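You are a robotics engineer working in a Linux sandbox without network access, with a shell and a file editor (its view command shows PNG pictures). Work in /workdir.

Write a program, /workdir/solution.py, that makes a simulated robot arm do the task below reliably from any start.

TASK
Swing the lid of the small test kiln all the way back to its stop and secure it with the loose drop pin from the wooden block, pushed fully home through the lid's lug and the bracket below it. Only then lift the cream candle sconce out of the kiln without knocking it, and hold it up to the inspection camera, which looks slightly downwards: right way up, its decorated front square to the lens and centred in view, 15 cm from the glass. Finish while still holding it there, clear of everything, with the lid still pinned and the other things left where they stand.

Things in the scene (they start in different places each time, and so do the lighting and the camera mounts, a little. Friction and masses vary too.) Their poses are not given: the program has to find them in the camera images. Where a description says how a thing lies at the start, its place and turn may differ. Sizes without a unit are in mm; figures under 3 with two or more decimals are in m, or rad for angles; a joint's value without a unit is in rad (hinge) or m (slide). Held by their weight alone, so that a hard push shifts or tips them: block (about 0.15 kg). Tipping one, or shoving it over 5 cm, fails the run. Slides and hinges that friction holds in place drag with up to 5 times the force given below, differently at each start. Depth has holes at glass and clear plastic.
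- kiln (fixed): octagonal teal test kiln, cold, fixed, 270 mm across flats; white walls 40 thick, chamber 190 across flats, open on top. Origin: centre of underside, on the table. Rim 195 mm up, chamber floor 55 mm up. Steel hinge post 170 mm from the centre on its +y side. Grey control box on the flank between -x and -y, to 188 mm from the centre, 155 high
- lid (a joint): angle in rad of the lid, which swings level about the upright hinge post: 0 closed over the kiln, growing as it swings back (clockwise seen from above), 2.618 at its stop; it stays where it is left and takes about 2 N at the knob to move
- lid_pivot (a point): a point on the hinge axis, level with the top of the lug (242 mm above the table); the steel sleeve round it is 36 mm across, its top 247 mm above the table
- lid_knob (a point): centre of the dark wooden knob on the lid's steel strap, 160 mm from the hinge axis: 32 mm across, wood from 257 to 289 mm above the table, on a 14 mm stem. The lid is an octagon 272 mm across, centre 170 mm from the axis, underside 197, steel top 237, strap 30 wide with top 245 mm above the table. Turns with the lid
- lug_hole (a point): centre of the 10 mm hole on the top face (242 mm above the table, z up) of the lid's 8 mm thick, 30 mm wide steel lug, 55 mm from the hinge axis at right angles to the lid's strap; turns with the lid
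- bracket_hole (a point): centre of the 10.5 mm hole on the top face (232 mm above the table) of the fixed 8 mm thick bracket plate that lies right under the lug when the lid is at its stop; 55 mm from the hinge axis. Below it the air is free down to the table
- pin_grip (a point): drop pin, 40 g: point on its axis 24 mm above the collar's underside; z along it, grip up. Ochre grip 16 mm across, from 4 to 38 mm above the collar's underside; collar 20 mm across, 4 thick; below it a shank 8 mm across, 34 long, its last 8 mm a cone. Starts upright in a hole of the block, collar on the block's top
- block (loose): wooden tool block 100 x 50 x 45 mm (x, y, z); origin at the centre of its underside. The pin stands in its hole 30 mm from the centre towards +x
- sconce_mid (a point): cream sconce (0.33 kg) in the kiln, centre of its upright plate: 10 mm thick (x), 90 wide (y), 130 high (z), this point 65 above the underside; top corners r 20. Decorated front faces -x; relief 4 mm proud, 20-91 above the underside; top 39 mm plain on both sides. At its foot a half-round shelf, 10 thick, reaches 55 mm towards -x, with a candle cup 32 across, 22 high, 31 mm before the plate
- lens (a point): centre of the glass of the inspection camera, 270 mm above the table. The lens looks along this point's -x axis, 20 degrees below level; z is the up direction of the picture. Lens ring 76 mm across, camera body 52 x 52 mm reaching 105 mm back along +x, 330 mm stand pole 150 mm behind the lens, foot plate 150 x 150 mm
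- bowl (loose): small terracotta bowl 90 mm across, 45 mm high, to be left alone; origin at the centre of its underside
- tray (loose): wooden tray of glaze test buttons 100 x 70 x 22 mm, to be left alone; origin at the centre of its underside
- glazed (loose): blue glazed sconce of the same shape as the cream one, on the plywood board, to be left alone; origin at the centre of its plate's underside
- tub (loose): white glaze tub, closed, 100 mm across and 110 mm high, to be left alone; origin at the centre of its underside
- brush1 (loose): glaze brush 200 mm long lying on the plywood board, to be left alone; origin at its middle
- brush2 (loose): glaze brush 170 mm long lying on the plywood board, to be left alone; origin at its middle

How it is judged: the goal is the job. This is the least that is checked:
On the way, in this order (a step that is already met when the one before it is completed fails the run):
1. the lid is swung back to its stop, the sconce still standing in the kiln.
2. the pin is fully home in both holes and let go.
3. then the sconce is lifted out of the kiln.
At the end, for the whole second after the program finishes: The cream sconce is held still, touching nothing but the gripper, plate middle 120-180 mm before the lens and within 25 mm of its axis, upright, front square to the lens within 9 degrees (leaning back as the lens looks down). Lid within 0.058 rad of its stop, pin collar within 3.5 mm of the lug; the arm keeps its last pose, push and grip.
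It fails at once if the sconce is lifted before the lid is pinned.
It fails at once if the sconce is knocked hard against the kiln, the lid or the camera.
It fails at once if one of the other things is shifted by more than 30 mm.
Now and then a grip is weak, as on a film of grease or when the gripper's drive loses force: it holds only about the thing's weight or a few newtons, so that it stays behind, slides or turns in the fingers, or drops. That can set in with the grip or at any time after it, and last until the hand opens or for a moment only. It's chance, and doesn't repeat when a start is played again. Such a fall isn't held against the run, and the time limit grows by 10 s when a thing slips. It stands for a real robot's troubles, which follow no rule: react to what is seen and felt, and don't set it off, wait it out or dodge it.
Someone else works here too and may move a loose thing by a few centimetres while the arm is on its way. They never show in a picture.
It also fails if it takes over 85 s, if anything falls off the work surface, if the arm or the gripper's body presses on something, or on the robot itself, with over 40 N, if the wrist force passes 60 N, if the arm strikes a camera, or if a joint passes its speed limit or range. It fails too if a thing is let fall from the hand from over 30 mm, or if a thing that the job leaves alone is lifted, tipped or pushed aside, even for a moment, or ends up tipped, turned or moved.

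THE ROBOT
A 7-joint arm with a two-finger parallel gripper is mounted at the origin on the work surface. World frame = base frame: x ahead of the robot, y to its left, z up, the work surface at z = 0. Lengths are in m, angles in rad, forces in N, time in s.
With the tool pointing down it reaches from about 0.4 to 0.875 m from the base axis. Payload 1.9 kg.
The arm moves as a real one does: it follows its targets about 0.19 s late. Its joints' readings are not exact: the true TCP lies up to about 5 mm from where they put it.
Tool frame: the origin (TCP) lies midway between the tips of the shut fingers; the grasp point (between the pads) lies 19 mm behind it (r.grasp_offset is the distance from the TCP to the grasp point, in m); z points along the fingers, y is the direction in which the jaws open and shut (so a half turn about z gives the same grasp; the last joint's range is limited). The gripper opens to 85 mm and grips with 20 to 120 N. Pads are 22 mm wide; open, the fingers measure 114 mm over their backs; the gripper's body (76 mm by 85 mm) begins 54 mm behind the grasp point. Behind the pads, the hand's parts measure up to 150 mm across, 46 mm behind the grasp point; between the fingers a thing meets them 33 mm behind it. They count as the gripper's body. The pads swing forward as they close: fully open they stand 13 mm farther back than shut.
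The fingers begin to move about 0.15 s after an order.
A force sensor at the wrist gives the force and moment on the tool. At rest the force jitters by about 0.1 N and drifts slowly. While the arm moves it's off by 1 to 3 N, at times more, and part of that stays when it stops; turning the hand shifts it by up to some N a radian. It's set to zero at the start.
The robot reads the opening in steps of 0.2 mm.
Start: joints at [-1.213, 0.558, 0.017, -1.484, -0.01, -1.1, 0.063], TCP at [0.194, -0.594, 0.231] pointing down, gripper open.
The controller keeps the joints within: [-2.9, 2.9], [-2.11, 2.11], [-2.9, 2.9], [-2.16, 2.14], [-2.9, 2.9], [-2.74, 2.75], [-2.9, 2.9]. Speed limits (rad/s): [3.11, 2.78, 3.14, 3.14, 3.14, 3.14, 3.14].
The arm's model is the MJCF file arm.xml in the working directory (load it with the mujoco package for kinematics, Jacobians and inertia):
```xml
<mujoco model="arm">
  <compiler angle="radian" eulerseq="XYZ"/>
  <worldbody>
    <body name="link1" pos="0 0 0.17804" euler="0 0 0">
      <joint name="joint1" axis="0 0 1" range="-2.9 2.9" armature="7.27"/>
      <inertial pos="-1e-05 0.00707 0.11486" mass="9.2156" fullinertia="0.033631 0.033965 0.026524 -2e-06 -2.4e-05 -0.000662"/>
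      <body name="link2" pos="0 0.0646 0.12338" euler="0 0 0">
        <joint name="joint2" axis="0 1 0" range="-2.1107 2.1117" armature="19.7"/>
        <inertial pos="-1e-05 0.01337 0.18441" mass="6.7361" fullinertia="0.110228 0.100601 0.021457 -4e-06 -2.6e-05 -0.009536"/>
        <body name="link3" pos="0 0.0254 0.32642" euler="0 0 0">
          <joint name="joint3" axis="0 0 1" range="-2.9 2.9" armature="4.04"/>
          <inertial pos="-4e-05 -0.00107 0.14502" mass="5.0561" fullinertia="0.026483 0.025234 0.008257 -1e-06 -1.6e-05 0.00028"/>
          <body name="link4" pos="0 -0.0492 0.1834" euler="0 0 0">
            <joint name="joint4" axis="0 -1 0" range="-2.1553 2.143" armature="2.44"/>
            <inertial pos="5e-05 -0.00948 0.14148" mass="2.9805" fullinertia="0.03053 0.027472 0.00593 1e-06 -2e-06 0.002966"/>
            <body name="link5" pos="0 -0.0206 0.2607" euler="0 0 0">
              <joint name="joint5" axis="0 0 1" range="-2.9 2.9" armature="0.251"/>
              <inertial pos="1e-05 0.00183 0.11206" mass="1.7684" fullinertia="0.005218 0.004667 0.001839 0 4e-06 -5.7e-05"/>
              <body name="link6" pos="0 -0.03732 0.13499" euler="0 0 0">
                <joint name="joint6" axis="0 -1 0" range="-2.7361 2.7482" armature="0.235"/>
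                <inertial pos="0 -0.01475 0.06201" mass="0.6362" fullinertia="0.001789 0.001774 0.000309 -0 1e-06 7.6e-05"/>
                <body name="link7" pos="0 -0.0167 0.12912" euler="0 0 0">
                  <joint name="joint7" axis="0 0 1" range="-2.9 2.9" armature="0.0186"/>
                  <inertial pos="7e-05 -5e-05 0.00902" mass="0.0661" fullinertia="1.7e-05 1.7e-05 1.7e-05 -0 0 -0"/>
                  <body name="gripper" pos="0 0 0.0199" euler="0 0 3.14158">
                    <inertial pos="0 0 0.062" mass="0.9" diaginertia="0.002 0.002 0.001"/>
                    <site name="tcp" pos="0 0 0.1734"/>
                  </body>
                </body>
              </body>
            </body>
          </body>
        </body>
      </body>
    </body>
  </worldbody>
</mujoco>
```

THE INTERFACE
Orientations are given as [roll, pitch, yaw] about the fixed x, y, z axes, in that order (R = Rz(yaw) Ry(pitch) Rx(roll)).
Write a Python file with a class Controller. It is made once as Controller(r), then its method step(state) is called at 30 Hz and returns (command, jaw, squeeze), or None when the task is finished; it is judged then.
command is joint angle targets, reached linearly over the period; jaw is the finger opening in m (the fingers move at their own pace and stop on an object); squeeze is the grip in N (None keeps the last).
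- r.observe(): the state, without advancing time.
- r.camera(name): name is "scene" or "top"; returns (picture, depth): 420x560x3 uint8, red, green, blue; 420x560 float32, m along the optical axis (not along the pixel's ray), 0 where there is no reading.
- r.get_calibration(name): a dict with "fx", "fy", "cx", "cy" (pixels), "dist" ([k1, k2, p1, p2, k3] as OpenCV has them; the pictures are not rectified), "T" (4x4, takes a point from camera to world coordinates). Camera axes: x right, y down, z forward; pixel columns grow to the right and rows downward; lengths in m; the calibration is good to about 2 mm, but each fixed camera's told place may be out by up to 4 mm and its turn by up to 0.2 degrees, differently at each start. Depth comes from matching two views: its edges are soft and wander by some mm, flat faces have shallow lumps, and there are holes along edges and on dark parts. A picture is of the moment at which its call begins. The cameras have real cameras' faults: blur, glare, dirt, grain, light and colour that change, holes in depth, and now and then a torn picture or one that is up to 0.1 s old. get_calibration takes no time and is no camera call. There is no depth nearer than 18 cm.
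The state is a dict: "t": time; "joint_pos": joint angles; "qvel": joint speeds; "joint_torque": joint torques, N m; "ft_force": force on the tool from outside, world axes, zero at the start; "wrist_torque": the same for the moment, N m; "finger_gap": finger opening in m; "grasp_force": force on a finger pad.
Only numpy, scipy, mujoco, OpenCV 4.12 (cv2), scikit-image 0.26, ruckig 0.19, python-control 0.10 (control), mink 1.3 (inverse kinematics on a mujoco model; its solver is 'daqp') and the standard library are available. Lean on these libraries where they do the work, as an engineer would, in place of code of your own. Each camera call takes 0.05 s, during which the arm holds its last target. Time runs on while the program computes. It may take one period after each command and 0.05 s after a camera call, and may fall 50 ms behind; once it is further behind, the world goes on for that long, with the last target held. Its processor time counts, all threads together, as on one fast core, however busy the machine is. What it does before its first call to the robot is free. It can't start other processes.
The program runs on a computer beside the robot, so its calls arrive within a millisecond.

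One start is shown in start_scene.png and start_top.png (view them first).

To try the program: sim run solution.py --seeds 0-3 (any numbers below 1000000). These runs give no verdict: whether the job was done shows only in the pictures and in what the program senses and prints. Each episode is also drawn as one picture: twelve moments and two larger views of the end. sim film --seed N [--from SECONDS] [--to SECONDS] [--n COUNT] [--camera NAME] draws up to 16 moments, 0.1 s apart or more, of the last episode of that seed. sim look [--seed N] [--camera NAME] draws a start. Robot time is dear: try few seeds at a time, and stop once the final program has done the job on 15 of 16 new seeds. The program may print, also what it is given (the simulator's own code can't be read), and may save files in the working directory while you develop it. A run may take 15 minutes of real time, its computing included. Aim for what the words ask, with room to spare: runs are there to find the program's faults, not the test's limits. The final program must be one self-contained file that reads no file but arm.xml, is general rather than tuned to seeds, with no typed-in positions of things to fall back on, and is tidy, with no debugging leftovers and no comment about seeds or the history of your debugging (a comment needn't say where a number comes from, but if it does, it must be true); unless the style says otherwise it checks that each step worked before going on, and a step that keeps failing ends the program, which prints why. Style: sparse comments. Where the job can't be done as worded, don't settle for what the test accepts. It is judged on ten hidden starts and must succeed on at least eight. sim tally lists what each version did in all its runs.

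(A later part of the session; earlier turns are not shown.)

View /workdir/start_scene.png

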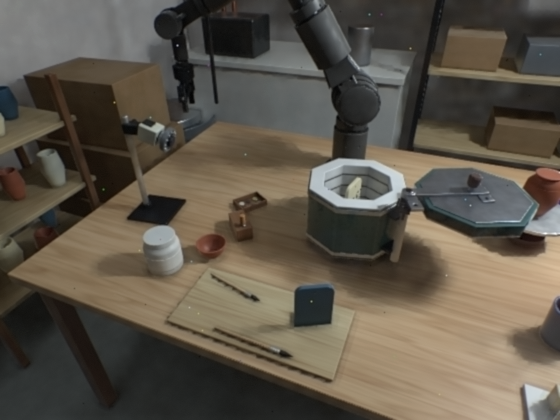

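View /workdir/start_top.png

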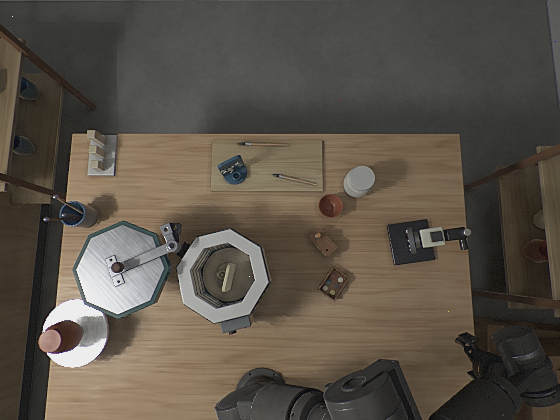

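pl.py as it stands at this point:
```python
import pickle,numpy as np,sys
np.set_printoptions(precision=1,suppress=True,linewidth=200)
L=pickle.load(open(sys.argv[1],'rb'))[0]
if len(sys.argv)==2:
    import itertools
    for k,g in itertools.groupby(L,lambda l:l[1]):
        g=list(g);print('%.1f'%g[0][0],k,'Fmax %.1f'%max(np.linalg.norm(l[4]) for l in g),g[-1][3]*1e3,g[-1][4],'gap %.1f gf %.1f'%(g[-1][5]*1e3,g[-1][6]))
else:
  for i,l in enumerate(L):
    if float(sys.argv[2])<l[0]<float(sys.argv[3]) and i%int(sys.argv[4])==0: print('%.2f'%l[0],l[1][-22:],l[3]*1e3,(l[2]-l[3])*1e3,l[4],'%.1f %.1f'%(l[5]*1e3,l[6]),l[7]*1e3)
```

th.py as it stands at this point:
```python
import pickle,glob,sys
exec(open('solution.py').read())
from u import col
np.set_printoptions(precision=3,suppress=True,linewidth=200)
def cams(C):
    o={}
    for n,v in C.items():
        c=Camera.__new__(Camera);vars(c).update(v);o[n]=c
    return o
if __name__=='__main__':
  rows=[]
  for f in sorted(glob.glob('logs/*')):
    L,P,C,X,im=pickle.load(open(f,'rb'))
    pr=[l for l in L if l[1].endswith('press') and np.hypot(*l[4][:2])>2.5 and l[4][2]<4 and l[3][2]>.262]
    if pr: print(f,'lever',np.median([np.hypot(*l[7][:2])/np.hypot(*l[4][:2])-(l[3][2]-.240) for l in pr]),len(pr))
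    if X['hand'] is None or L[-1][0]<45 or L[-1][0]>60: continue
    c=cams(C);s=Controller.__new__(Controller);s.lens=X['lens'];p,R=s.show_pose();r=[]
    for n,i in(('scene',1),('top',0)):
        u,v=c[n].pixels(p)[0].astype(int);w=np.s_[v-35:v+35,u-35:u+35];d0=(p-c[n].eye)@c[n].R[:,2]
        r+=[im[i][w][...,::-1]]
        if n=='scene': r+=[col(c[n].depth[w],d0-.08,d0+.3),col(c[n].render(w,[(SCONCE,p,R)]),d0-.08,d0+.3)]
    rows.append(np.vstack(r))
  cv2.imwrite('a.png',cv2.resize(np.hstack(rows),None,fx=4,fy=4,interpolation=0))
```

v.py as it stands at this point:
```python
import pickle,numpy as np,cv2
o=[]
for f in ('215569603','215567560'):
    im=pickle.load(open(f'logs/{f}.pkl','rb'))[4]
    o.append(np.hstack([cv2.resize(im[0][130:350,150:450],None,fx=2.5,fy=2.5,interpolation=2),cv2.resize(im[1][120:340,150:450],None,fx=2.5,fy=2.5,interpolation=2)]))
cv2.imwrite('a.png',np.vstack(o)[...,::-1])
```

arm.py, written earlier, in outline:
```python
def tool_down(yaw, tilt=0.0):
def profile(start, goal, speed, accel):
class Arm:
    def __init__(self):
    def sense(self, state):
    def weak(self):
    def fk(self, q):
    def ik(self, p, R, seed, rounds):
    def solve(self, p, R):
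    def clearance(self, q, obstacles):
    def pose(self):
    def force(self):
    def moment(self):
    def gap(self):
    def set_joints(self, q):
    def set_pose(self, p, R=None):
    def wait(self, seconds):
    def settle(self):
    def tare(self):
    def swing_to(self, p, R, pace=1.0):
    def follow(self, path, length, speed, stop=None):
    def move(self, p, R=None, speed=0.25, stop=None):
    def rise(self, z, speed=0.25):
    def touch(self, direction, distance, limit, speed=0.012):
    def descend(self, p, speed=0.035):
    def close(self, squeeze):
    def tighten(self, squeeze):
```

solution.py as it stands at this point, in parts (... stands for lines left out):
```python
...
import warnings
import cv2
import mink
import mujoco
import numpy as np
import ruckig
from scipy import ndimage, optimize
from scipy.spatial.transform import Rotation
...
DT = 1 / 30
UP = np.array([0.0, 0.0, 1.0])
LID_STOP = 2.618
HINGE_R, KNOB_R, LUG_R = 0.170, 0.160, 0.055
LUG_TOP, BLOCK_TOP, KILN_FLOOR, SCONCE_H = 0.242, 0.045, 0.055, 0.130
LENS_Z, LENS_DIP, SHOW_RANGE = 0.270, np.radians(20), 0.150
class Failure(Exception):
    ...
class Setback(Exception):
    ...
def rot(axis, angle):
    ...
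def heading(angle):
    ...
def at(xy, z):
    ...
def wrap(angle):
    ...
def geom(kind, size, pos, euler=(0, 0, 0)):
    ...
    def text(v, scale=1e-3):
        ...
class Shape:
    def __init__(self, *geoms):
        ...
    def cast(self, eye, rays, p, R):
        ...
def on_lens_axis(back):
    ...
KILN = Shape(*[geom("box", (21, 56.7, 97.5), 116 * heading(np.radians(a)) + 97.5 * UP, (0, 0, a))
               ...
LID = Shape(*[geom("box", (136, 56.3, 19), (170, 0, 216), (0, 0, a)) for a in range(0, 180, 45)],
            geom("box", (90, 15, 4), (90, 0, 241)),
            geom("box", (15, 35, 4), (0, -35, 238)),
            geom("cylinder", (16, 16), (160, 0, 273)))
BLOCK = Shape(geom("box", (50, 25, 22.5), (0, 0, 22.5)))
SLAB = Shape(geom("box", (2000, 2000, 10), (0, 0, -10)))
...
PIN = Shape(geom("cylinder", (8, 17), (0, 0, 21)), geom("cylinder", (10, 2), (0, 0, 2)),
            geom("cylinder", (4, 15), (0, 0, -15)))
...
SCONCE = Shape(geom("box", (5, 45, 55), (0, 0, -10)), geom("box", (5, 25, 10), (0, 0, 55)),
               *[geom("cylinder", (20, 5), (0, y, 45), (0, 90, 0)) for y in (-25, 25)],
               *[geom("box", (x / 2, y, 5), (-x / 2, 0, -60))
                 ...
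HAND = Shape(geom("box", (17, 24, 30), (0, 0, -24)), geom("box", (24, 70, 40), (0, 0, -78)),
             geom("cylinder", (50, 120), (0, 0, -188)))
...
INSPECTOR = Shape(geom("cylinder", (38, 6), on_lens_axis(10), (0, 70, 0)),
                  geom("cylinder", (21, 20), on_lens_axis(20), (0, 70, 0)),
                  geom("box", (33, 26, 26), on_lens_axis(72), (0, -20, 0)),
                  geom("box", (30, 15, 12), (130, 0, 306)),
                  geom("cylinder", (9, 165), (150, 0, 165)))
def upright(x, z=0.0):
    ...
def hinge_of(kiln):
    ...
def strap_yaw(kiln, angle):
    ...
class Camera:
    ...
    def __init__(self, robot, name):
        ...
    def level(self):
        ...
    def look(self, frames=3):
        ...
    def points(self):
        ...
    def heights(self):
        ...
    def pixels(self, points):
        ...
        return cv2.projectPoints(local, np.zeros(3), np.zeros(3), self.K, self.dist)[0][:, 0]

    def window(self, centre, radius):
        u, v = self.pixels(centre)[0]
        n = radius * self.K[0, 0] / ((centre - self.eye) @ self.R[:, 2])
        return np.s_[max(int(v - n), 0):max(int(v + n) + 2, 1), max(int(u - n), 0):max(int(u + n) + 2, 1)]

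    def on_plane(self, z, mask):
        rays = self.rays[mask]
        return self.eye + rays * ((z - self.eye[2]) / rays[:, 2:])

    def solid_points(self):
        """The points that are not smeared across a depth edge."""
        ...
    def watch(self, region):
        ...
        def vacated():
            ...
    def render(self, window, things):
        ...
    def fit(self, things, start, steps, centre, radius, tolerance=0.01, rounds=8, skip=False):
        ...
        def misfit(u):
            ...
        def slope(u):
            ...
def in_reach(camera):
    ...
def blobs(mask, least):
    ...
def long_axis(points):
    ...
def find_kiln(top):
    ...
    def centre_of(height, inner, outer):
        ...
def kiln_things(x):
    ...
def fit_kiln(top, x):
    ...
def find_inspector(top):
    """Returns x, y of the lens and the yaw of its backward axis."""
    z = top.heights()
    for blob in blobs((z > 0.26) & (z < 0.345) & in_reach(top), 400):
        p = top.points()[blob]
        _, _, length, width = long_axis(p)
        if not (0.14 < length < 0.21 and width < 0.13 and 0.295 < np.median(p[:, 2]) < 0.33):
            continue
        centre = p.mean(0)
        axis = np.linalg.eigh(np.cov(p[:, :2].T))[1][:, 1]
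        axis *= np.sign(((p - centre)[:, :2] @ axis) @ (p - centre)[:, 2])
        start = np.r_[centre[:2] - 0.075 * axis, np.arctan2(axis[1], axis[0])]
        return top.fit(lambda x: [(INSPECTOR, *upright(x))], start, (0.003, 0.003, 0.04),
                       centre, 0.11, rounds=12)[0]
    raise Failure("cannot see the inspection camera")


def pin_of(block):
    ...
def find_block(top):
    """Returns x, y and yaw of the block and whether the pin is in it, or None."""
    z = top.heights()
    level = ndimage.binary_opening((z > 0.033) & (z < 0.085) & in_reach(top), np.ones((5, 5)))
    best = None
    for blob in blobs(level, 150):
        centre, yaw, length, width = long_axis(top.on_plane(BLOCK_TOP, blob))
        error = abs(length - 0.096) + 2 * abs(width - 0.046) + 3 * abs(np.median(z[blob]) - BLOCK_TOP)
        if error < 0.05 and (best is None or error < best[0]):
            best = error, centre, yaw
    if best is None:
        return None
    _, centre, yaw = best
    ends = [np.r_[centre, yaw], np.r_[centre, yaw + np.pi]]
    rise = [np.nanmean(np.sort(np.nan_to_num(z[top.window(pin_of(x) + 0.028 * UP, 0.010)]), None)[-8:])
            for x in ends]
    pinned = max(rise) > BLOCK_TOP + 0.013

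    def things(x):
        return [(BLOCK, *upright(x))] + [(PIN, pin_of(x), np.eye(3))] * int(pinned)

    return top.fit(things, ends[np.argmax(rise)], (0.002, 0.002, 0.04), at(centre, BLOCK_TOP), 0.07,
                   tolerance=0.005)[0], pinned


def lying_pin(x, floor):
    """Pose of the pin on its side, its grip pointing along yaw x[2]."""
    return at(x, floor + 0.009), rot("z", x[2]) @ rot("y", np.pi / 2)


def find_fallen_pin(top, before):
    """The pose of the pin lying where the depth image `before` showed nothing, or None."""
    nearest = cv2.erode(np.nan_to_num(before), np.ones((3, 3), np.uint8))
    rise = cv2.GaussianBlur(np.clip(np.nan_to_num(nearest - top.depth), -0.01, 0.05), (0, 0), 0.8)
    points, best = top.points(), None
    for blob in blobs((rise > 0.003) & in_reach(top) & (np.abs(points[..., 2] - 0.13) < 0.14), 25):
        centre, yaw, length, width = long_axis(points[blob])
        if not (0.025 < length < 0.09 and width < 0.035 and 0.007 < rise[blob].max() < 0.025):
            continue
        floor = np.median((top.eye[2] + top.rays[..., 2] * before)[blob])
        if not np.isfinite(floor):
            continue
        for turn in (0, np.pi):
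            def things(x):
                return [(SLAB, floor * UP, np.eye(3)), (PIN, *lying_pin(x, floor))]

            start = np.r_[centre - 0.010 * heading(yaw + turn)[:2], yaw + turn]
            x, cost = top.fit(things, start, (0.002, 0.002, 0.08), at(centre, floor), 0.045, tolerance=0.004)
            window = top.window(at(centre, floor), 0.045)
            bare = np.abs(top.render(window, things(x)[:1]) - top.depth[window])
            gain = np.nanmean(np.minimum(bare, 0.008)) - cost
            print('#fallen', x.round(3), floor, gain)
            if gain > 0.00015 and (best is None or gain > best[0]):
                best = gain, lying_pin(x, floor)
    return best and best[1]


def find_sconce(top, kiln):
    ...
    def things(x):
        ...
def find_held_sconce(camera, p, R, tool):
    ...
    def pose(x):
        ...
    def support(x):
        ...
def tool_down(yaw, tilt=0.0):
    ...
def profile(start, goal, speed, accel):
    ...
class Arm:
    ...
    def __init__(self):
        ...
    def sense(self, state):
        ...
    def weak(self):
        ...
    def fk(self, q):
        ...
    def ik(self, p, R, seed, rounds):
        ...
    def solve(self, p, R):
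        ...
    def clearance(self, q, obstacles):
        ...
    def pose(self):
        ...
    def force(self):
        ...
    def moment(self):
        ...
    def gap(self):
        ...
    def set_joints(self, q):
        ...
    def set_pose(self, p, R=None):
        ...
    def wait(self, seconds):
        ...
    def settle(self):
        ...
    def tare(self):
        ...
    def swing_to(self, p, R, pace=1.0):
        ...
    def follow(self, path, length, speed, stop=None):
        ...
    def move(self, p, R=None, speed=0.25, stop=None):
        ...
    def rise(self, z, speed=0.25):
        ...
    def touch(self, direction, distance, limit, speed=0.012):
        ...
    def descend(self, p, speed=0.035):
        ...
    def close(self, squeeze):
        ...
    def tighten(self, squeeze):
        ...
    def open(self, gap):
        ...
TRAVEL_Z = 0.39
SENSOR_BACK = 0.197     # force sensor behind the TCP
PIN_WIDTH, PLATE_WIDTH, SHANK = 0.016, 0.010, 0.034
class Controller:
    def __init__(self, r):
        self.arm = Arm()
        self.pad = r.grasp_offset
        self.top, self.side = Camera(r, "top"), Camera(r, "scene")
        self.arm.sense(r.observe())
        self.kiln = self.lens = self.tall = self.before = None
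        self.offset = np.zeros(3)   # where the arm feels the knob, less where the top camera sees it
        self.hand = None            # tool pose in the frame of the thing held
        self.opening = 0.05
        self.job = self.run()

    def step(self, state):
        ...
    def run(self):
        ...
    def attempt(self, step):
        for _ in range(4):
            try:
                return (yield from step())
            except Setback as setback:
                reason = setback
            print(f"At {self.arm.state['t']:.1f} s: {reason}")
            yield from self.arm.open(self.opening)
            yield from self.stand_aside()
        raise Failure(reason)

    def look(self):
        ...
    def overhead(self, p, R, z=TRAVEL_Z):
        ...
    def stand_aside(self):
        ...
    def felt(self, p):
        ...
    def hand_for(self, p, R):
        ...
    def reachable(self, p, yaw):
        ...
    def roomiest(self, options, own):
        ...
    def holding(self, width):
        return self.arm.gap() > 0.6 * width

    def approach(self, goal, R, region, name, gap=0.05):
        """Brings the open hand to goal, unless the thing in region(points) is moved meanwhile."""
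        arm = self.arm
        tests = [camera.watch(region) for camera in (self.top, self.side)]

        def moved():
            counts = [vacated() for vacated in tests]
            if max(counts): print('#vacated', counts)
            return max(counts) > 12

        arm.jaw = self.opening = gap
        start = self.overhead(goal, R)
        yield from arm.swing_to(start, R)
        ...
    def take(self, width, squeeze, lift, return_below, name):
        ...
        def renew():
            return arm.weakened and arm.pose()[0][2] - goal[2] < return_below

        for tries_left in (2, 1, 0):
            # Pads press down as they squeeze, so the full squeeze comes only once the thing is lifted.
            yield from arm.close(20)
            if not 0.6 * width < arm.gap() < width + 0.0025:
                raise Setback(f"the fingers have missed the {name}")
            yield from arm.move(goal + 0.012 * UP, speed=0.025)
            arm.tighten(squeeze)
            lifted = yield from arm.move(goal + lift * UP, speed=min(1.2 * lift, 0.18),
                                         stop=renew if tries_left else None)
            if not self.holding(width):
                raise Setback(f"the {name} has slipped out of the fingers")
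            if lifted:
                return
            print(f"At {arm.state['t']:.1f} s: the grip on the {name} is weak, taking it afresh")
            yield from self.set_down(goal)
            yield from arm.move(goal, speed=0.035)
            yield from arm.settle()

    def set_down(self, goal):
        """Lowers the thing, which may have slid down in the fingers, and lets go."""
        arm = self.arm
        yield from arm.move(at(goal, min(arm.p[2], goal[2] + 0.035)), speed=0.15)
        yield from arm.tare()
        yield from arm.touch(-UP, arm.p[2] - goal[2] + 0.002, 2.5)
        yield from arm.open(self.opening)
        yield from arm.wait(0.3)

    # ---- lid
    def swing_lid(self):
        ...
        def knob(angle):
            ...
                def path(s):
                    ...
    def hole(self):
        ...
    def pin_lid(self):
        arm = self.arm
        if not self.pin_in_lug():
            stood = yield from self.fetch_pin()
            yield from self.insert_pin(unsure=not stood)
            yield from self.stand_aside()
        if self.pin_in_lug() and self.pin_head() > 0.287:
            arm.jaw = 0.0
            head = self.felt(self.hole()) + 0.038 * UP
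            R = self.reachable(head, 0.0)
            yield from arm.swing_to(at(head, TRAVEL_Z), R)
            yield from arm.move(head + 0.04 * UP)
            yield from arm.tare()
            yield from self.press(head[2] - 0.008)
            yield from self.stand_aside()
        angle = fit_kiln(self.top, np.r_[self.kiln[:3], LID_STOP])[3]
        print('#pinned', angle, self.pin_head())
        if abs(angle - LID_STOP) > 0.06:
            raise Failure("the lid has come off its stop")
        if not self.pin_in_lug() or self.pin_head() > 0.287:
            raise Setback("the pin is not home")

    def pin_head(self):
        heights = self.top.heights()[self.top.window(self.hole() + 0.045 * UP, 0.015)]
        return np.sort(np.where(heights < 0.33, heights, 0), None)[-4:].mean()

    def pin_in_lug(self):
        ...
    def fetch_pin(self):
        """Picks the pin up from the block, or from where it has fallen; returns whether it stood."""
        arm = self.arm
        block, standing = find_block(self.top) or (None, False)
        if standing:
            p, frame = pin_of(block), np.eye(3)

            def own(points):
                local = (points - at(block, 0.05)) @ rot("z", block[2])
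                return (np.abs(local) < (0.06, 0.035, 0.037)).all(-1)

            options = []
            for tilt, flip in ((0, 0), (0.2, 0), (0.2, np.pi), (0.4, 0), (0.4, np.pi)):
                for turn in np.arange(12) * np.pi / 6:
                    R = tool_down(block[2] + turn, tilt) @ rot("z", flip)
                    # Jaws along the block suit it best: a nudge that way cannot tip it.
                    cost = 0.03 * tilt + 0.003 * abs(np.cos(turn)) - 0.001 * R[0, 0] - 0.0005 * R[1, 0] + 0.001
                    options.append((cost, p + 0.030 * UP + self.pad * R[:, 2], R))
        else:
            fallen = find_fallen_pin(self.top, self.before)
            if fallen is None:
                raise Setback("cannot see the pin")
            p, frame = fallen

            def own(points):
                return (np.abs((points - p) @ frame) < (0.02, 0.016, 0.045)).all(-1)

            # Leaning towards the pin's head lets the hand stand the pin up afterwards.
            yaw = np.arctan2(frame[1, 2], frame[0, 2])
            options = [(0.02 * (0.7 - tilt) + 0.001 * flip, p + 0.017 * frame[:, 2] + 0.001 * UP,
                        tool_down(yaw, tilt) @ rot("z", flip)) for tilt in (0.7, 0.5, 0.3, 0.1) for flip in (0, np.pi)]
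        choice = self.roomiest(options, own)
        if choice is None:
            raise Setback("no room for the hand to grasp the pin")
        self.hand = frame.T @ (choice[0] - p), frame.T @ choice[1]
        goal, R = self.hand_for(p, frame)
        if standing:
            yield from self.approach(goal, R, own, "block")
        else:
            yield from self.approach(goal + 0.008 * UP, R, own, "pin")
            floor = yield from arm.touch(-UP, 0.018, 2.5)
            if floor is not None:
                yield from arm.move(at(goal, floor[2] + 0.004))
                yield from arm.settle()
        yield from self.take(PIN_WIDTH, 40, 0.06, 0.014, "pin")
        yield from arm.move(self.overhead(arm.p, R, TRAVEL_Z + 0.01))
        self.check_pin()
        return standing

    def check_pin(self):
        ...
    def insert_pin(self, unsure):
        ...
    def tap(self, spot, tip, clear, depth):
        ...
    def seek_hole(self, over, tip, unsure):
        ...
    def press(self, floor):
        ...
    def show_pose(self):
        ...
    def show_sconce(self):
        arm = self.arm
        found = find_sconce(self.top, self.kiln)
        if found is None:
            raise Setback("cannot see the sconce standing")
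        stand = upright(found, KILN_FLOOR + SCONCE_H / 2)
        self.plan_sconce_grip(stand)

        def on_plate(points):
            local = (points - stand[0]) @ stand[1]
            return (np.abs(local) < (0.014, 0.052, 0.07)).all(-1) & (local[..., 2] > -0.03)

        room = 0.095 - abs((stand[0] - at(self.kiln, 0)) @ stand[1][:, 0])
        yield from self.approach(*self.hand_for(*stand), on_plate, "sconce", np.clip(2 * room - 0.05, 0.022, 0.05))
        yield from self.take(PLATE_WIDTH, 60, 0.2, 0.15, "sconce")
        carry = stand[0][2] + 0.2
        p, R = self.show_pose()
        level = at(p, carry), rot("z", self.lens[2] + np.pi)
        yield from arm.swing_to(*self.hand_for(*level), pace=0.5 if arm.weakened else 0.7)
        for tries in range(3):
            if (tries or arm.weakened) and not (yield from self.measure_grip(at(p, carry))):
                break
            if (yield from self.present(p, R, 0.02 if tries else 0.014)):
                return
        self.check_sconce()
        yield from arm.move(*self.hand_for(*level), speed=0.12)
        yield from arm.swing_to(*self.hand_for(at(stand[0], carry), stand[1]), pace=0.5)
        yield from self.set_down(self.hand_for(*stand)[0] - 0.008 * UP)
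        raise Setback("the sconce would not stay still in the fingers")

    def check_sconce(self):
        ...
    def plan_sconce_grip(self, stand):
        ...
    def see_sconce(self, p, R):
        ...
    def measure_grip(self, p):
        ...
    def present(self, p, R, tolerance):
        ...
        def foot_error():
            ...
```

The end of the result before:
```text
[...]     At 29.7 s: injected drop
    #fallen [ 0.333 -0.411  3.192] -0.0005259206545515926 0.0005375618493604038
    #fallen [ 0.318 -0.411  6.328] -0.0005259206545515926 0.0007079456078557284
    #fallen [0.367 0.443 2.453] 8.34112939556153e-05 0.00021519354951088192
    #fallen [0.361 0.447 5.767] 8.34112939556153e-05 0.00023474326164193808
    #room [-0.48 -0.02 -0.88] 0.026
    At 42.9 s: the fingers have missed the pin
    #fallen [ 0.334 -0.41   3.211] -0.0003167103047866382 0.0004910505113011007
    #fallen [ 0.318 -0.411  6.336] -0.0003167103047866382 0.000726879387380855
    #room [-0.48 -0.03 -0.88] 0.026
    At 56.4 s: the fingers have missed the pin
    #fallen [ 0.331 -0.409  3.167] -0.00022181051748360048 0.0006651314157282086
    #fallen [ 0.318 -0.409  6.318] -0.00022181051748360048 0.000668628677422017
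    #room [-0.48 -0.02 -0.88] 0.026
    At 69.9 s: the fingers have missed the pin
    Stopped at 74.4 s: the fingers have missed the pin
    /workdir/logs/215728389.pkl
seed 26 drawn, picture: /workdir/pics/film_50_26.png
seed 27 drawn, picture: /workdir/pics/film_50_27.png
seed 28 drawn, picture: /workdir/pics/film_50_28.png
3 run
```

```bash
cd /workdir; python pl.py logs/215728389.pkl 40 43.5 3; python pl.py logs/215728389.pkl | awk '$1>32 && $1<45'; cat > v.py <<'E'
from th import *
L,P,C,X,im=pickle.load(open('logs/215728389.pkl','rb'));c=cams(C)['top'];u,v=c.pixels(np.array([.325,-.41,.01]))[0].astype(int)
cv2.imwrite('a.png',cv2.resize(im[0][v-25:v+25,u-25:u+25,::-1],None,fx=10,fy=10,interpolation=2))
E
python v.py
```

View /workdir/a.png

View /workdir/pics/film_50_27.png

```text
40.09 ch/descend/move/follow [ 342.8 -417.7   28.7] [-2.2  0.1 -7.1] [0.4 0.1 0.1] 49.9 0.0 [  2.8 -11.   -2.8]
40.19 ch/descend/move/follow [ 341.6 -417.8   25.4] [-2.2  0.1 -7. ] [ 0.2 -0.3  0.2] 49.9 0.0 [  2.9 -10.   -5.9]
40.29 ch/descend/move/follow [ 340.5 -417.8   22.1] [-1.4  0.1 -4.7] [-0.7  0.1  0.2] 49.9 0.0 [  0.9  -4.  -13.8]
40.39 pproach/descend/settle [ 339.4 -417.8   19.3] [-0.3  0.1 -1.8] [-0.3  0.   0.2] 49.9 0.0 [-0.3 -2.1 -7.8]
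40.49 pproach/descend/settle [ 338.9 -417.8   17.9] [ 0.3  0.1 -0.4] [-0.4  0.  -0. ] 49.9 0.0 [  8.   -6.9 -13.9]
40.89 _pin/touch/move/follow [ 338.9 -417.9   17.6] [ 0.2  0.2 -0.8] [-0.1 -0.1  0. ] 49.9 0.0 [  0.8  -4.2 -10.3]
40.99 _pin/touch/move/follow [ 339.  -417.9   17.6] [ 0.2  0.2 -2. ] [-0.2 -0.2  0.1] 49.9 0.0 [-4.8 -4.  -9.4]
41.09 _pin/touch/move/follow [ 339.1 -418.    17.1] [ 0.   0.3 -2.7] [-0.   0.   0.1] 49.9 0.0 [-5.1  0.8 -4.2]
41.19 _pin/touch/move/follow [ 339.  -418.    15.9] [ 0.1  0.3 -2.7] [-0.2 -0.   0.2] 49.9 0.0 [ 4.1 -1.  -9.1]
41.29 _pin/touch/move/follow [ 338.9 -417.9   14.6] [ 0.2  0.2 -2.6] [-0.  -0.2 -0.1] 49.9 0.0 [ 4.7  1.8 -8.8]
41.39 _pin/touch/move/follow [ 338.9 -417.9   13.3] [ 0.2  0.2 -2.6] [ 0.1  0.  -0.2] 49.9 0.0 [ 5.2 -2.1 -2.8]
41.49 _pin/touch/move/follow [ 339.  -417.9   12.2] [ 0.2  0.2 -2.6] [ 0.1 -0.4 -0.1] 49.9 0.0 [ 2.3 -8.2 -8.2]
41.59 _pin/touch/move/follow [ 339.1 -417.8   11. ] [-0.   0.1 -2.6] [ 0.   0.1 -0.1] 49.9 0.0 [ 4.8  2.1 -1.5]
41.69 _pin/touch/move/follow [ 339.6 -417.4    9.6] [-0.5 -0.2 -2.4] [-0.  -0.2  0. ] 49.9 0.0 [  8.2   2.6 -10.9]
41.79 _pin/touch/move/follow [ 339.6 -417.4    8.4] [-0.5 -0.3 -2.4] [-0.4  0.   0.3] 49.9 0.0 [ 3.  -5.2 -2.3]
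41.89 _pin/touch/move/follow [ 339.6 -417.4    7.2] [-0.5 -0.3 -2.4] [-0.3  0.2 -0.2] 49.9 0.0 [  6.7  -7.8 -11.4]
41.99 _pin/touch/move/follow [ 339.6 -417.4    6. ] [-0.5 -0.3 -2.4] [-0.5  0.1  0.1] 49.9 0.0 [-0.9 -7.1  4.5]
42.09 _pin/touch/move/follow [ 339.6 -417.4    4.8] [-0.5 -0.3 -2.4] [-0.4  0.1 -0.3] 49.9 0.0 [  6.2  -8.9 -10.3]
42.19 _pin/touch/move/follow [ 339.6 -417.4    3.6] [-0.4 -0.3 -2.4] [-0.2  0.1 -0.3] 49.9 0.0 [  3.8  -7.5 -11.6]
42.29 _pin/touch/move/follow [ 339.6 -417.4    2.4] [-0.4 -0.3 -2.4] [-0.3 -0.2  0.2] 49.9 0.0 [ 6.4  3.1 -2.2]
42.39 _pin/touch/move/follow [ 339.5 -417.4    1.2] [-0.4 -0.3 -1.7] [-0.1 -0.4 -0.2] 49.9 0.0 [ -0.6  -3.2 -12.4]
42.49 d/fetch_pin/take/close [ 339.5 -417.3    0.1] [-0.4 -0.4 -0.6] [-0. -0. -0.] 49.9 0.0 [-2.3 -7.5 -4.7]
42.59 d/fetch_pin/take/close [ 339.4 -417.3   -0.5] [-0.3 -0.4  0. ] [-0.1 -0.  -0.4] 48.7 0.0 [ 2.2  0.2 -4.8]
42.69 d/fetch_pin/take/close [ 339.4 -418.4   -0.1] [-0.3  0.7 -0.5] [ 7.2 -3.6 29.5] 34.5 15.5 [-1150.7  1309.7   537.5]
42.79 d/fetch_pin/take/close [ 339.4 -418.6    0.1] [-0.3  0.9 -0.6] [ 8.1  3.5 40.3] 31.0 20.3 [ 331.5 2083.1 -270.9]
42.89 attempt/open [ 339.4 -418.6    0.1] [-0.3  0.9 -0.6] [ 8.6  3.8 40.1] 31.0 20.2 [ 402.6 1997.7 -309.7]
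42.99 attempt/open [ 339.4 -418.6    0.1] [-0.3  0.9 -0.6] [ 8.7  3.8 40.1] 31.0 20.2 [ 411.  1998.6 -312.1]
43.09 tand_aside/move/follow [ 339.1 -418.4   -0.2] [ 0.1  0.7 -0.1] [-3.   3.1 17.8] 36.6 9.0 [ 383.4 2023.4 -284.2]
43.19 tand_aside/move/follow [ 339.1 -418.5   -0.3] [1.6 0.9 4.4] [ 0.   0.1 -0.1] 49.6 0.0 [  7.6  -0.2 -14.9]
43.29 tand_aside/move/follow [ 339.  -418.5   -0.3] [ 5.5  1.1 16.1] [-0.   0.  -0.2] 49.9 0.0 [ 4.  17.2 -2.1]
43.39 tand_aside/move/follow [ 337.3 -417.8    1.4] [13.6  0.6 33.5] [ 0.6 -1.4 -1.1] 49.9 0.0 [-46.7 -19.8  21.9]
43.49 tand_aside/move/follow [ 336.1 -415.6   11.4] [22.6 -1.2 46.9] [-1.1  0.3 -1.6] 49.9 0.0 [ 17.7  29.5 -23.1]
33.5 attempt/stand_aside/look/settle Fmax 1.1 [442.3 325.5 390.7] [-0.1 -0.3 -0.2] gap 49.9 gf 0.0
33.8 attempt/pin_lid/fetch_pin/approach/swing_to Fmax 4.2 [ 483.8 -393.9  386.4] [ 0.5 -0.5 -1.9] gap 49.9 gf 0.0
36.1 attempt/pin_lid/fetch_pin/approach/move/follow Fmax 3.0 [ 362.9 -417.9   77.8] [ 1.   1.1 -1.1] gap 49.9 gf 0.0
38.0 attempt/pin_lid/fetch_pin/approach/tare/settle Fmax 1.6 [ 357.  -417.5   67.1] [ 1.1 -0.1 -0.2] gap 49.9 gf 0.0
38.3 attempt/pin_lid/fetch_pin/approach/tare Fmax 1.4 [ 356.3 -417.3   66.3] [ 1.1 -0.3 -0.3] gap 49.9 gf 0.0
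38.4 attempt/pin_lid/fetch_pin/approach/descend/move/follow Fmax 0.9 [ 340.1 -417.8   21.1] [-0.4 -0.  -0.2] gap 49.9 gf 0.0
40.4 attempt/pin_lid/fetch_pin/approach/descend/settle Fmax 0.7 [ 338.9 -417.8   17.9] [-0.4  0.  -0. ] gap 49.9 gf 0.0
40.5 attempt/pin_lid/fetch_pin/touch/move/follow Fmax 0.8 [ 339.5 -417.4    1.2] [-0.1 -0.4 -0.2] gap 49.9 gf 0.0
42.4 attempt/pin_lid/fetch_pin/take/close Fmax 41.9 [ 339.4 -418.6    0.1] [ 8.4  3.6 40.2] gap 31.0 gf 20.2
42.9 attempt/open Fmax 41.2 [ 339.4 -418.6    0.1] [ 8.6  3.8 40. ] gap 31.0 gf 20.2
43.1 attempt/stand_aside/move/follow Fmax 32.8 [ 461.7 -413.5  380. ] [-0.2  0.4  1.3] gap 49.9 gf 0.0
```

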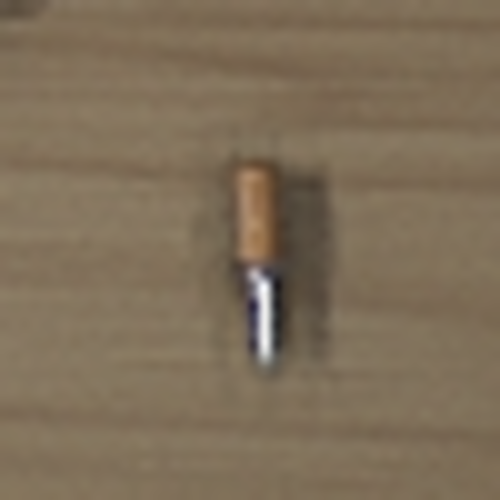

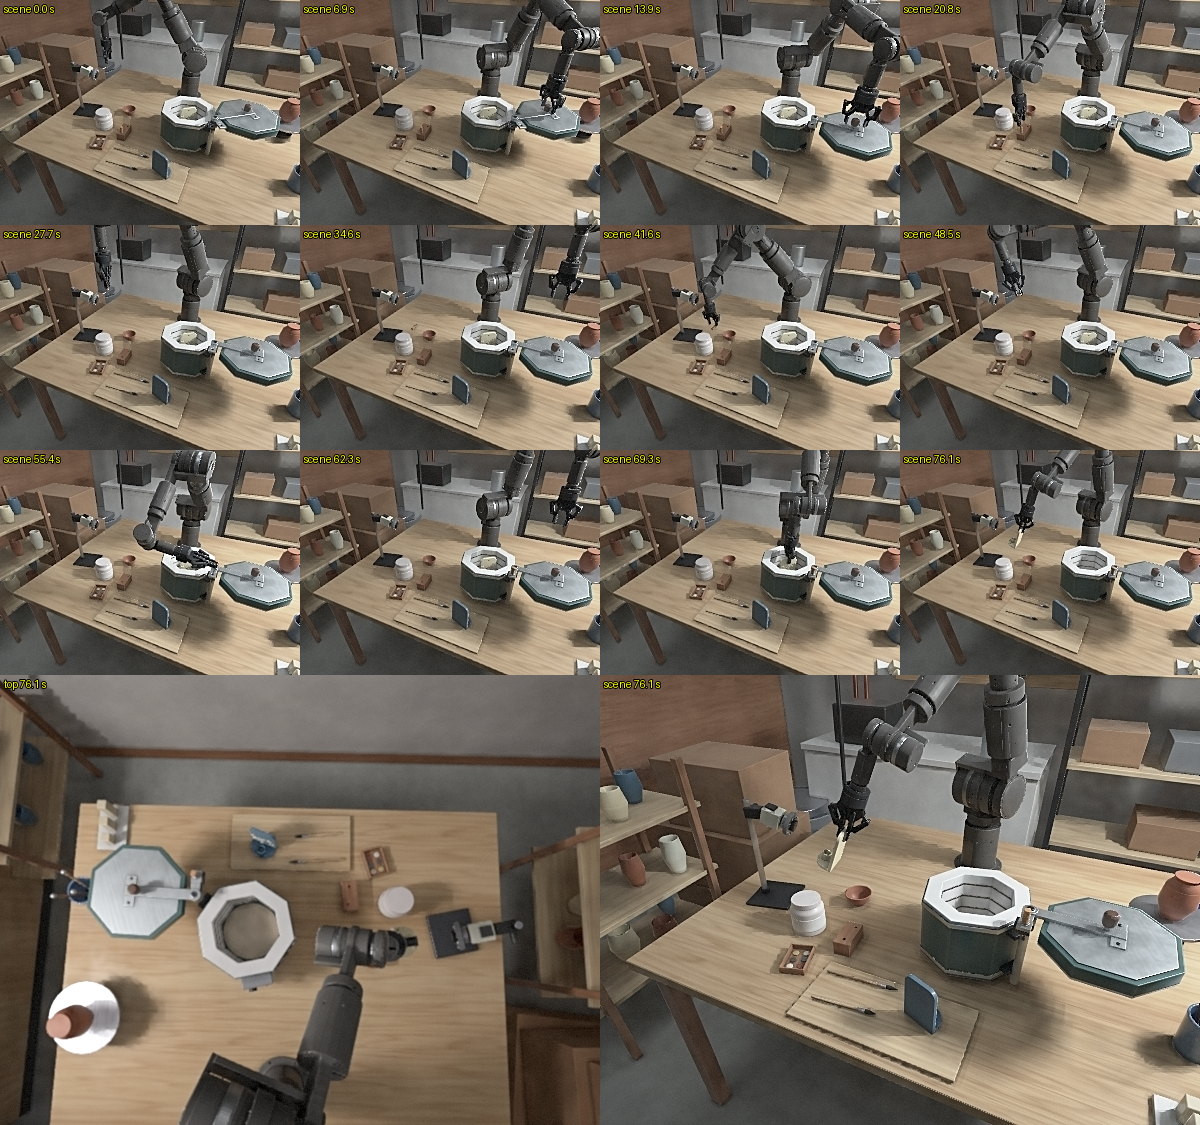

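```bash
cd /workdir; python - <<'E'
s=open('task.py').read()
def rep(a,b):
    global s
    assert a in s,a
    s=s.replace(a,b)
rep('''p + 0.017 * frame[:, 2] + 0.001 * UP,
                        tool_down''','''p + 0.017 * frame[:, 2] + (0.011 * np.sin(tilt) - 0.006) * UP,
                        tool_down''')
rep('''            yield from self.approach(goal + 0.008 * UP, R, own, "pin")
            floor = yield from arm.touch(-UP, 0.018, 2.5)
            if floor is not None:
                yield from arm.move(at(goal, floor[2] + 0.004))
                yield from arm.settle()
''','''            yield from self.approach(goal + 0.008 * UP, R, own, "pin", 0.036)
            floor = yield from arm.touch(-UP, 0.022, 2.5)
            yield from arm.move(goal if floor is None else at(goal, floor[2] + 0.005))
            yield from arm.settle()
''')
rep('''        if not self.pin_in_lug():
            stood''','''        if not (self.pin_placed and self.pin_in_lug()):
            stood''')
rep('''unsure=not stood)
''','''unsure=not stood)
            self.pin_placed = True
''')
rep("        self.opening = 0.05\n","        self.opening, self.pin_placed = 0.05, False\n")
rep('''            yield from self.set_down(goal)
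            yield from arm.move(goal, speed=0.035)
            yield from arm.settle()
''','''            held = yield from self.set_down(goal, width)
            if not (held and (yield from arm.descend(goal))):
                raise Setback(f"the {name} has slipped out of the fingers")
''')
rep("def set_down(self, goal):","def set_down(self, goal, width):")
rep("and lets go.\"\"\"","and lets go; False if it was lost.\"\"\"")
rep('''2.5)
        yield from arm.open(self.opening)
        yield from arm.wait(0.3)
''','''2.5)
        held = self.holding(width)
        yield from arm.open(self.opening)
        yield from arm.tare()
        return held
''')
rep("- 0.008 * UP)\n        raise","- 0.008 * UP, PLATE_WIDTH)\n        raise")
rep("self.arm.open(self.opening)\n            yield from self.stand_aside()","self.arm.open(self.opening)\n            yield from self.stand_aside()")
rep('''        def moved():
            counts = [vacated() for vacated in tests]
            if max(counts): print('#vacated', counts)
            return max(counts) > 12
''','''        def moved():
            return max(vacated() for vacated in tests) > 14
''')
rep("cost = 0.03 * tilt + 0.003 * abs(np.cos(turn)) - 0.001 * R[0, 0] - 0.0005 * R[1, 0] + 0.001","cost = 0.03 * tilt + 0.003 * abs(np.cos(turn)) + 0.001 * (1 - R[0, 0])")
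rep("            arm.jaw = 0.0\n            head","            arm.jaw = 0.0\n            head")
rep('''            yield from self.press(head[2] - 0.008)
''','''            yield from self.press(head[2] - 0.008)
''')
open('task.py','w').write(s)

s=open('vis.py').read()
i=s.index("    _, centre, yaw = best");j=s.index("def lying_pin")
s=s[:i]+'''    _, centre, yaw = best
    middle = at(centre, BLOCK_TOP)
    hidden = ndimage.binary_dilation(z[top.window(middle, 0.08)] > 0.095, iterations=2)

    def fit(x, pinned):
        return top.fit(lambda x: [(BLOCK, *upright(x))] + [(PIN, pin_of(x), np.eye(3))] * pinned,
                       x, (0.002, 0.002, 0.04), middle, 0.08, tolerance=0.005, skip=hidden)[0]

    block = fit(np.r_[centre, yaw], 0)
    ends = [block, block + (0, 0, np.pi)]
    heads = [top.peak(pin_of(x) + 0.028 * UP, 0.010, 0.095) for x in ends]
    if max(heads) < BLOCK_TOP + 0.015:
        return block, False
    return fit(ends[np.argmax(heads)], 1), True


'''+s[j:]
rep('''    def on_plane(''','''    def peak(self, centre, radius, ceiling):
        """The greatest height seen round a point, leaving out what is above the ceiling."""
        z = self.heights()[self.window(centre, radius)]
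        return np.sort(np.where(z < ceiling, z, 0), None)[-4:].mean()

    def on_plane(''')
rep("gain > 0.00015","gain > 0.0003")
rep('''    for blob in blobs((z > 0.26) & (z < 0.345) & in_reach(top), 400):
        p = top.points()[blob]''','''    head = (z > 0.26) & (z < 0.345) & in_reach(top)
    for blob in blobs(ndimage.binary_closing(head, iterations=2), 400):
        p = top.points()[blob & head]''')
open('vis.py','w').write(s)
s=open('task.py').read()
rep('''        heights = self.top.heights()[self.top.window(self.hole() + 0.045 * UP, 0.015)]
        return np.sort(np.where(heights < 0.33, heights, 0), None)[-4:].mean()''','''        return self.top.peak(self.hole() + 0.045 * UP, 0.015, 0.33)''')
open('task.py','w').write(s)
E
cat > mk.sh <<'E'
cat head.py vis.py arm.py task.py | grep -v "print('#" > solution.py; cat head.py vis.py arm.py task.py dbg.py $1 > dev.py
E
OMP_NUM_THREADS=1 python tv.py | grep -v rep | cut -c1-130
cat > inj4.py <<'E'

_D=Controller
class Controller(_D):
    once=True;faked=False;n=0
    def pin_head(s):
        h=super().pin_head();s.n+=1
        return h+.015 if s.n==2 else h
    def step(s,st):
        ph=s.log[-1][1] if s.log else ''
        if 'show_sconce/take/move' in ph and s.log[-1][3][2]>.2 and not s.faked: st=dict(st,grasp_force=10.);s.faked=True
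        return super().step(st)
    def take(s,*a):
        yield from super().take(*a)
        if a[-1]=='sconce':
            t=rot('x',.3);pv=.047*UP;s.hand=(pv+t@(s.hand[0]-pv)-.008*UP,t@s.hand[1])
E
cat > inj5.py <<'E'

_D=Controller
class Controller(_D):
    n=0
    def present(s,*a):
        r=yield from super().present(*a);s.n+=1
        return r and s.n>3
E
sh mk.sh inj4.py; sim run dev.py --seeds 30-31 | grep -v '#offset\|printed\|#room'; sh mk.sh inj5.py; sim run dev.py --seeds 32 | grep -v '#offset\|printed\|#room';sh mk.sh inj3.py; sim run dev.py --seeds 28 | grep -v '#offset\|printed'
```

```text
0 [ 0.523  0.094 -0.654  2.054] [ 0.55  -0.424 -1.388] [ 0.335 -0.367  6.308] True [ 0.528  0.078 -1.303] [0.06 0.39 0.05 0.03 0.0
1 [ 0.418  0.113 -0.39   2.064] [ 0.555 -0.385 -1.69 ] [ 0.621 -0.203  6.119] True [0.41  0.111 1.811] [0.06 0.45 0.04 0.02 0.09] 
2 [ 0.445 -0.078 -0.635  1.902] [ 0.492 -0.457 -1.628] [ 0.653 -0.271  0.79 ] True [ 0.428 -0.093  3.929] [0.05 0.59 0.04 0.03 0.0
3 [ 0.481  0.103 -0.492  2.168] [ 0.572 -0.435 -1.628] [ 0.434 -0.332  5.72 ] True [ 0.512  0.089 -0.763] [0.05 0.45 0.05 0.03 0.0
4 [ 0.505  0.12  -0.64   2.236] [ 0.515 -0.346 -1.633] [ 0.485 -0.304  0.411] True [0.5   0.149 1.235] [0.05 0.5  0.05 0.02 0.07] 
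5 [ 0.509  0.03  -0.588  1.779] [ 0.531 -0.442 -1.636] [ 0.548 -0.348  0.033] True [0.505 0.033 1.54 ] [0.04 0.36 0.05 0.03 0.08] 
6 [ 0.49   0.089 -0.555  2.126] [ 0.498 -0.4   -1.865] [ 0.358 -0.266  5.667] True [ 0.506  0.083 -0.138] [0.05 0.4  0.06 0.03 0.0
7 [ 0.509  0.074 -0.592  2.195] [ 0.514 -0.386 -1.727] [ 0.595 -0.287  0.61 ] True [0.521 0.076 4.405] [0.05 0.38 0.05 0.02 0.06] 
8 [ 0.456  0.103 -0.44   1.812] [ 0.472 -0.485 -1.776] [ 0.476 -0.338  5.786] True [ 0.483  0.076 -0.669] [0.05 0.47 0.04 0.02 0.0
9 [ 0.539 -0.048 -0.446  1.767] [ 0.557 -0.459 -1.886] [ 0.297 -0.326  6.043] True [ 0.514 -0.067  3.977] [0.05 0.39 0.04 0.02 0.0
10 [ 0.451  0.064 -0.623  1.985] [ 0.544 -0.478 -1.561] [ 0.6   -0.125  5.697] True [ 0.466  0.035 -0.435] [0.04 0.37 0.05 0.02 0.
11 [ 0.479  0.106 -0.649  2.282] [ 0.447 -0.548 -1.496] [ 0.556 -0.329  6.26 ] True [0.472 0.113 3.608] [0.05 0.58 0.06 0.02 0.04]
seed 30: ran (62.88 s, 0.68 s of it while the program computed)
  peaks (forces smoothed over 0.04 s; joint_speed as a share of its limit): {'wrist_N': 24.89, 'joint_speed': 0.61}
    #tap 33.0167 [  0.3  -1.  -33.5] [-4.2  0.2 20.6] 1.8 False
    #pinned 2.6150793774811656 0.27800509512063815
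    #held [0.   0.   0.   0.15] [-0.0017 -0.0096 -0.0109  0.3434] 317
    #foot [ 0.0239 -0.0051]
    #held [ 0.     0.    -0.012  0.3  ] [ 0.0052 -0.0021 -0.0116  0.2967] 661
    #held [0. 0. 0. 0.] [-0.0002 -0.0055 -0.0003  0.0562] 276
    #foot [ 0.0007 -0.0004]
    Done: the lid is pinned and the sconce is held before the lens.
    /workdir/logs/215921145.pkl
seed 31: ran (60.93 s, 0.49 s of it while the program computed)
  peaks (forces smoothed over 0.04 s; joint_speed as a share of its limit): {'wrist_N': 21.56, 'joint_speed': 0.61}
    #tap 31.1917 [  0.4   1.3 -33.6] [-3.3 -1.3 16.1] -2.2 False
    #pinned 2.6175370273889773 0.27960225826643803
    #held [0.  0.  0.  0.3] [-0.0007  0.0028 -0.0086  0.3289] 256
    #foot [ 0.0348 -0.0033]
    #held [0.  0.  0.  0.3] [-0.0043  0.0017 -0.0088  0.3212] 556
    #held [0. 0. 0. 0.] [ 0.      0.0016 -0.0002  0.014 ] 275
    #foot [ 0.0031 -0.0002]
    Done: the lid is pinned and the sconce is held before the lens.
    /workdir/logs/215921174.pkl
seed 30 drawn, picture: /workdir/pics/film_52_30.png
seed 31 drawn, picture: /workdir/pics/film_52_31.png
2 run
seed 32: ran (80.63 s, 0.62 s of it while the program computed)
  peaks (forces smoothed over 0.04 s; joint_speed as a share of its limit): {'wrist_N': 24.43, 'joint_speed': 0.61}
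    #tap 30.8 [  0.4   0.1 -33.6] [-3.8 -0.7 19.8] -2.5 False
    #pinned 2.6227555262770887 0.27944720570116655
    #held [0. 0. 0. 0.] [-0.0043  0.0012 -0.0052  0.0281] 260
    #foot [ 0.0042 -0.0051]
    #held [0. 0. 0. 0.] [-0.0057  0.0059  0.0023 -0.0423] 417
    #held [0. 0. 0. 0.] [-0.005  -0.0022 -0.0079  0.0491] 274
    #foot [ 0.003  -0.0075]
    #held [0. 0. 0. 0.] [-0.01   -0.0012 -0.0034  0.051 ] 457
    #held [0. 0. 0. 0.] [-0.0041  0.0024 -0.0052 -0.0361] 313
    #foot [-0.0015 -0.0053]
    At 62.3 s: the sconce would not stay still in the fingers
    #weak True 73.4 29.4 9.6 attempt/show_sconce/take/move/follow 0.335
    #weak False 73.5 64.5 8.8 attempt/show_sconce/swing_to 0.343
    #held [0. 0. 0. 0.] [-0.0092  0.0043 -0.0074  0.0001] 527
    #held [0. 0. 0. 0.] [-0.0058  0.0022 -0.0087  0.0052] 312
    #foot [ 0.0028 -0.0087]
    Done: the lid is pinned and the sconce is held before the lens.
    /workdir/logs/216019250.pkl
seed 32 drawn, picture: /workdir/pics/film_53_32.png
1 run
seed 28: ran (93.61 s, 0.57 s of it while the program computed)
  peaks (forces smoothed over 0.04 s; joint_speed as a share of its limit): {'wrist_N': 23.16, 'joint_speed': 0.61}
    #room [ 0. -0. -1.] 0.029001068992622916
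    At 29.9 s: injected drop
    #fallen [ 0.321 -0.411  0.074] -0.0007910965784353463 0.0004991324024904375
    #fallen [ 0.339 -0.409  3.262] -0.0007910965784353463 0.000279226101148933
    #room [-0.48 -0.04 -0.88] 0.026
    #weak True 44.1 4.9 15.6 attempt/pin_lid/fetch_pin/take/move/follow 0.007
    #weak False 44.2 17.1 14.5 attempt/pin_lid/fetch_pin/take/move/follow 0.011
    At 44.4 s: the grip on the pin is weak, taking it afresh
    #room [ 0.38  0.79 -0.48] 0.027905604897606802
    #tap 56.375 [-17.9   2.7   1. ] [-2.4  0.2 14.6] 8.7 False
    #tap 58.6417 [4.6 6.3 0.9] [-2.2  0.  10.6] 7.0 False
    #tap 60.7417 [1.1 5.4 0.5] [-3.1  0.2 15.9] 7.2 False
    #tap 63.0083 [ 6.3 10.7  0.9] [-3.3  0.2 11.9] 13.2 False
    #tap 65.3417 [ 0.1 10.9  0.7] [-1.3 -0.8 14.8] 7.0 False
    #tap 67.7417 [6.3 4.  0.8] [-3.5  0.  11.3] 9.3 False
    #tap 72.5083 [  1.9  -1.1 -32.3] [-8.4 -6.1 16.9] -1.3 False
    #pinned 2.6304289662765132 0.27645825787109174
    #held [0. 0. 0. 0.] [-0.0024 -0.004  -0.0037  0.0409] 326
    #foot [ 0.0004 -0.0036]
    Done: the lid is pinned and the sconce is held before the lens.
    /workdir/logs/216099612.pkl
seed 28 drawn, picture: /workdir/pics/film_54_28.png
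1 run
```

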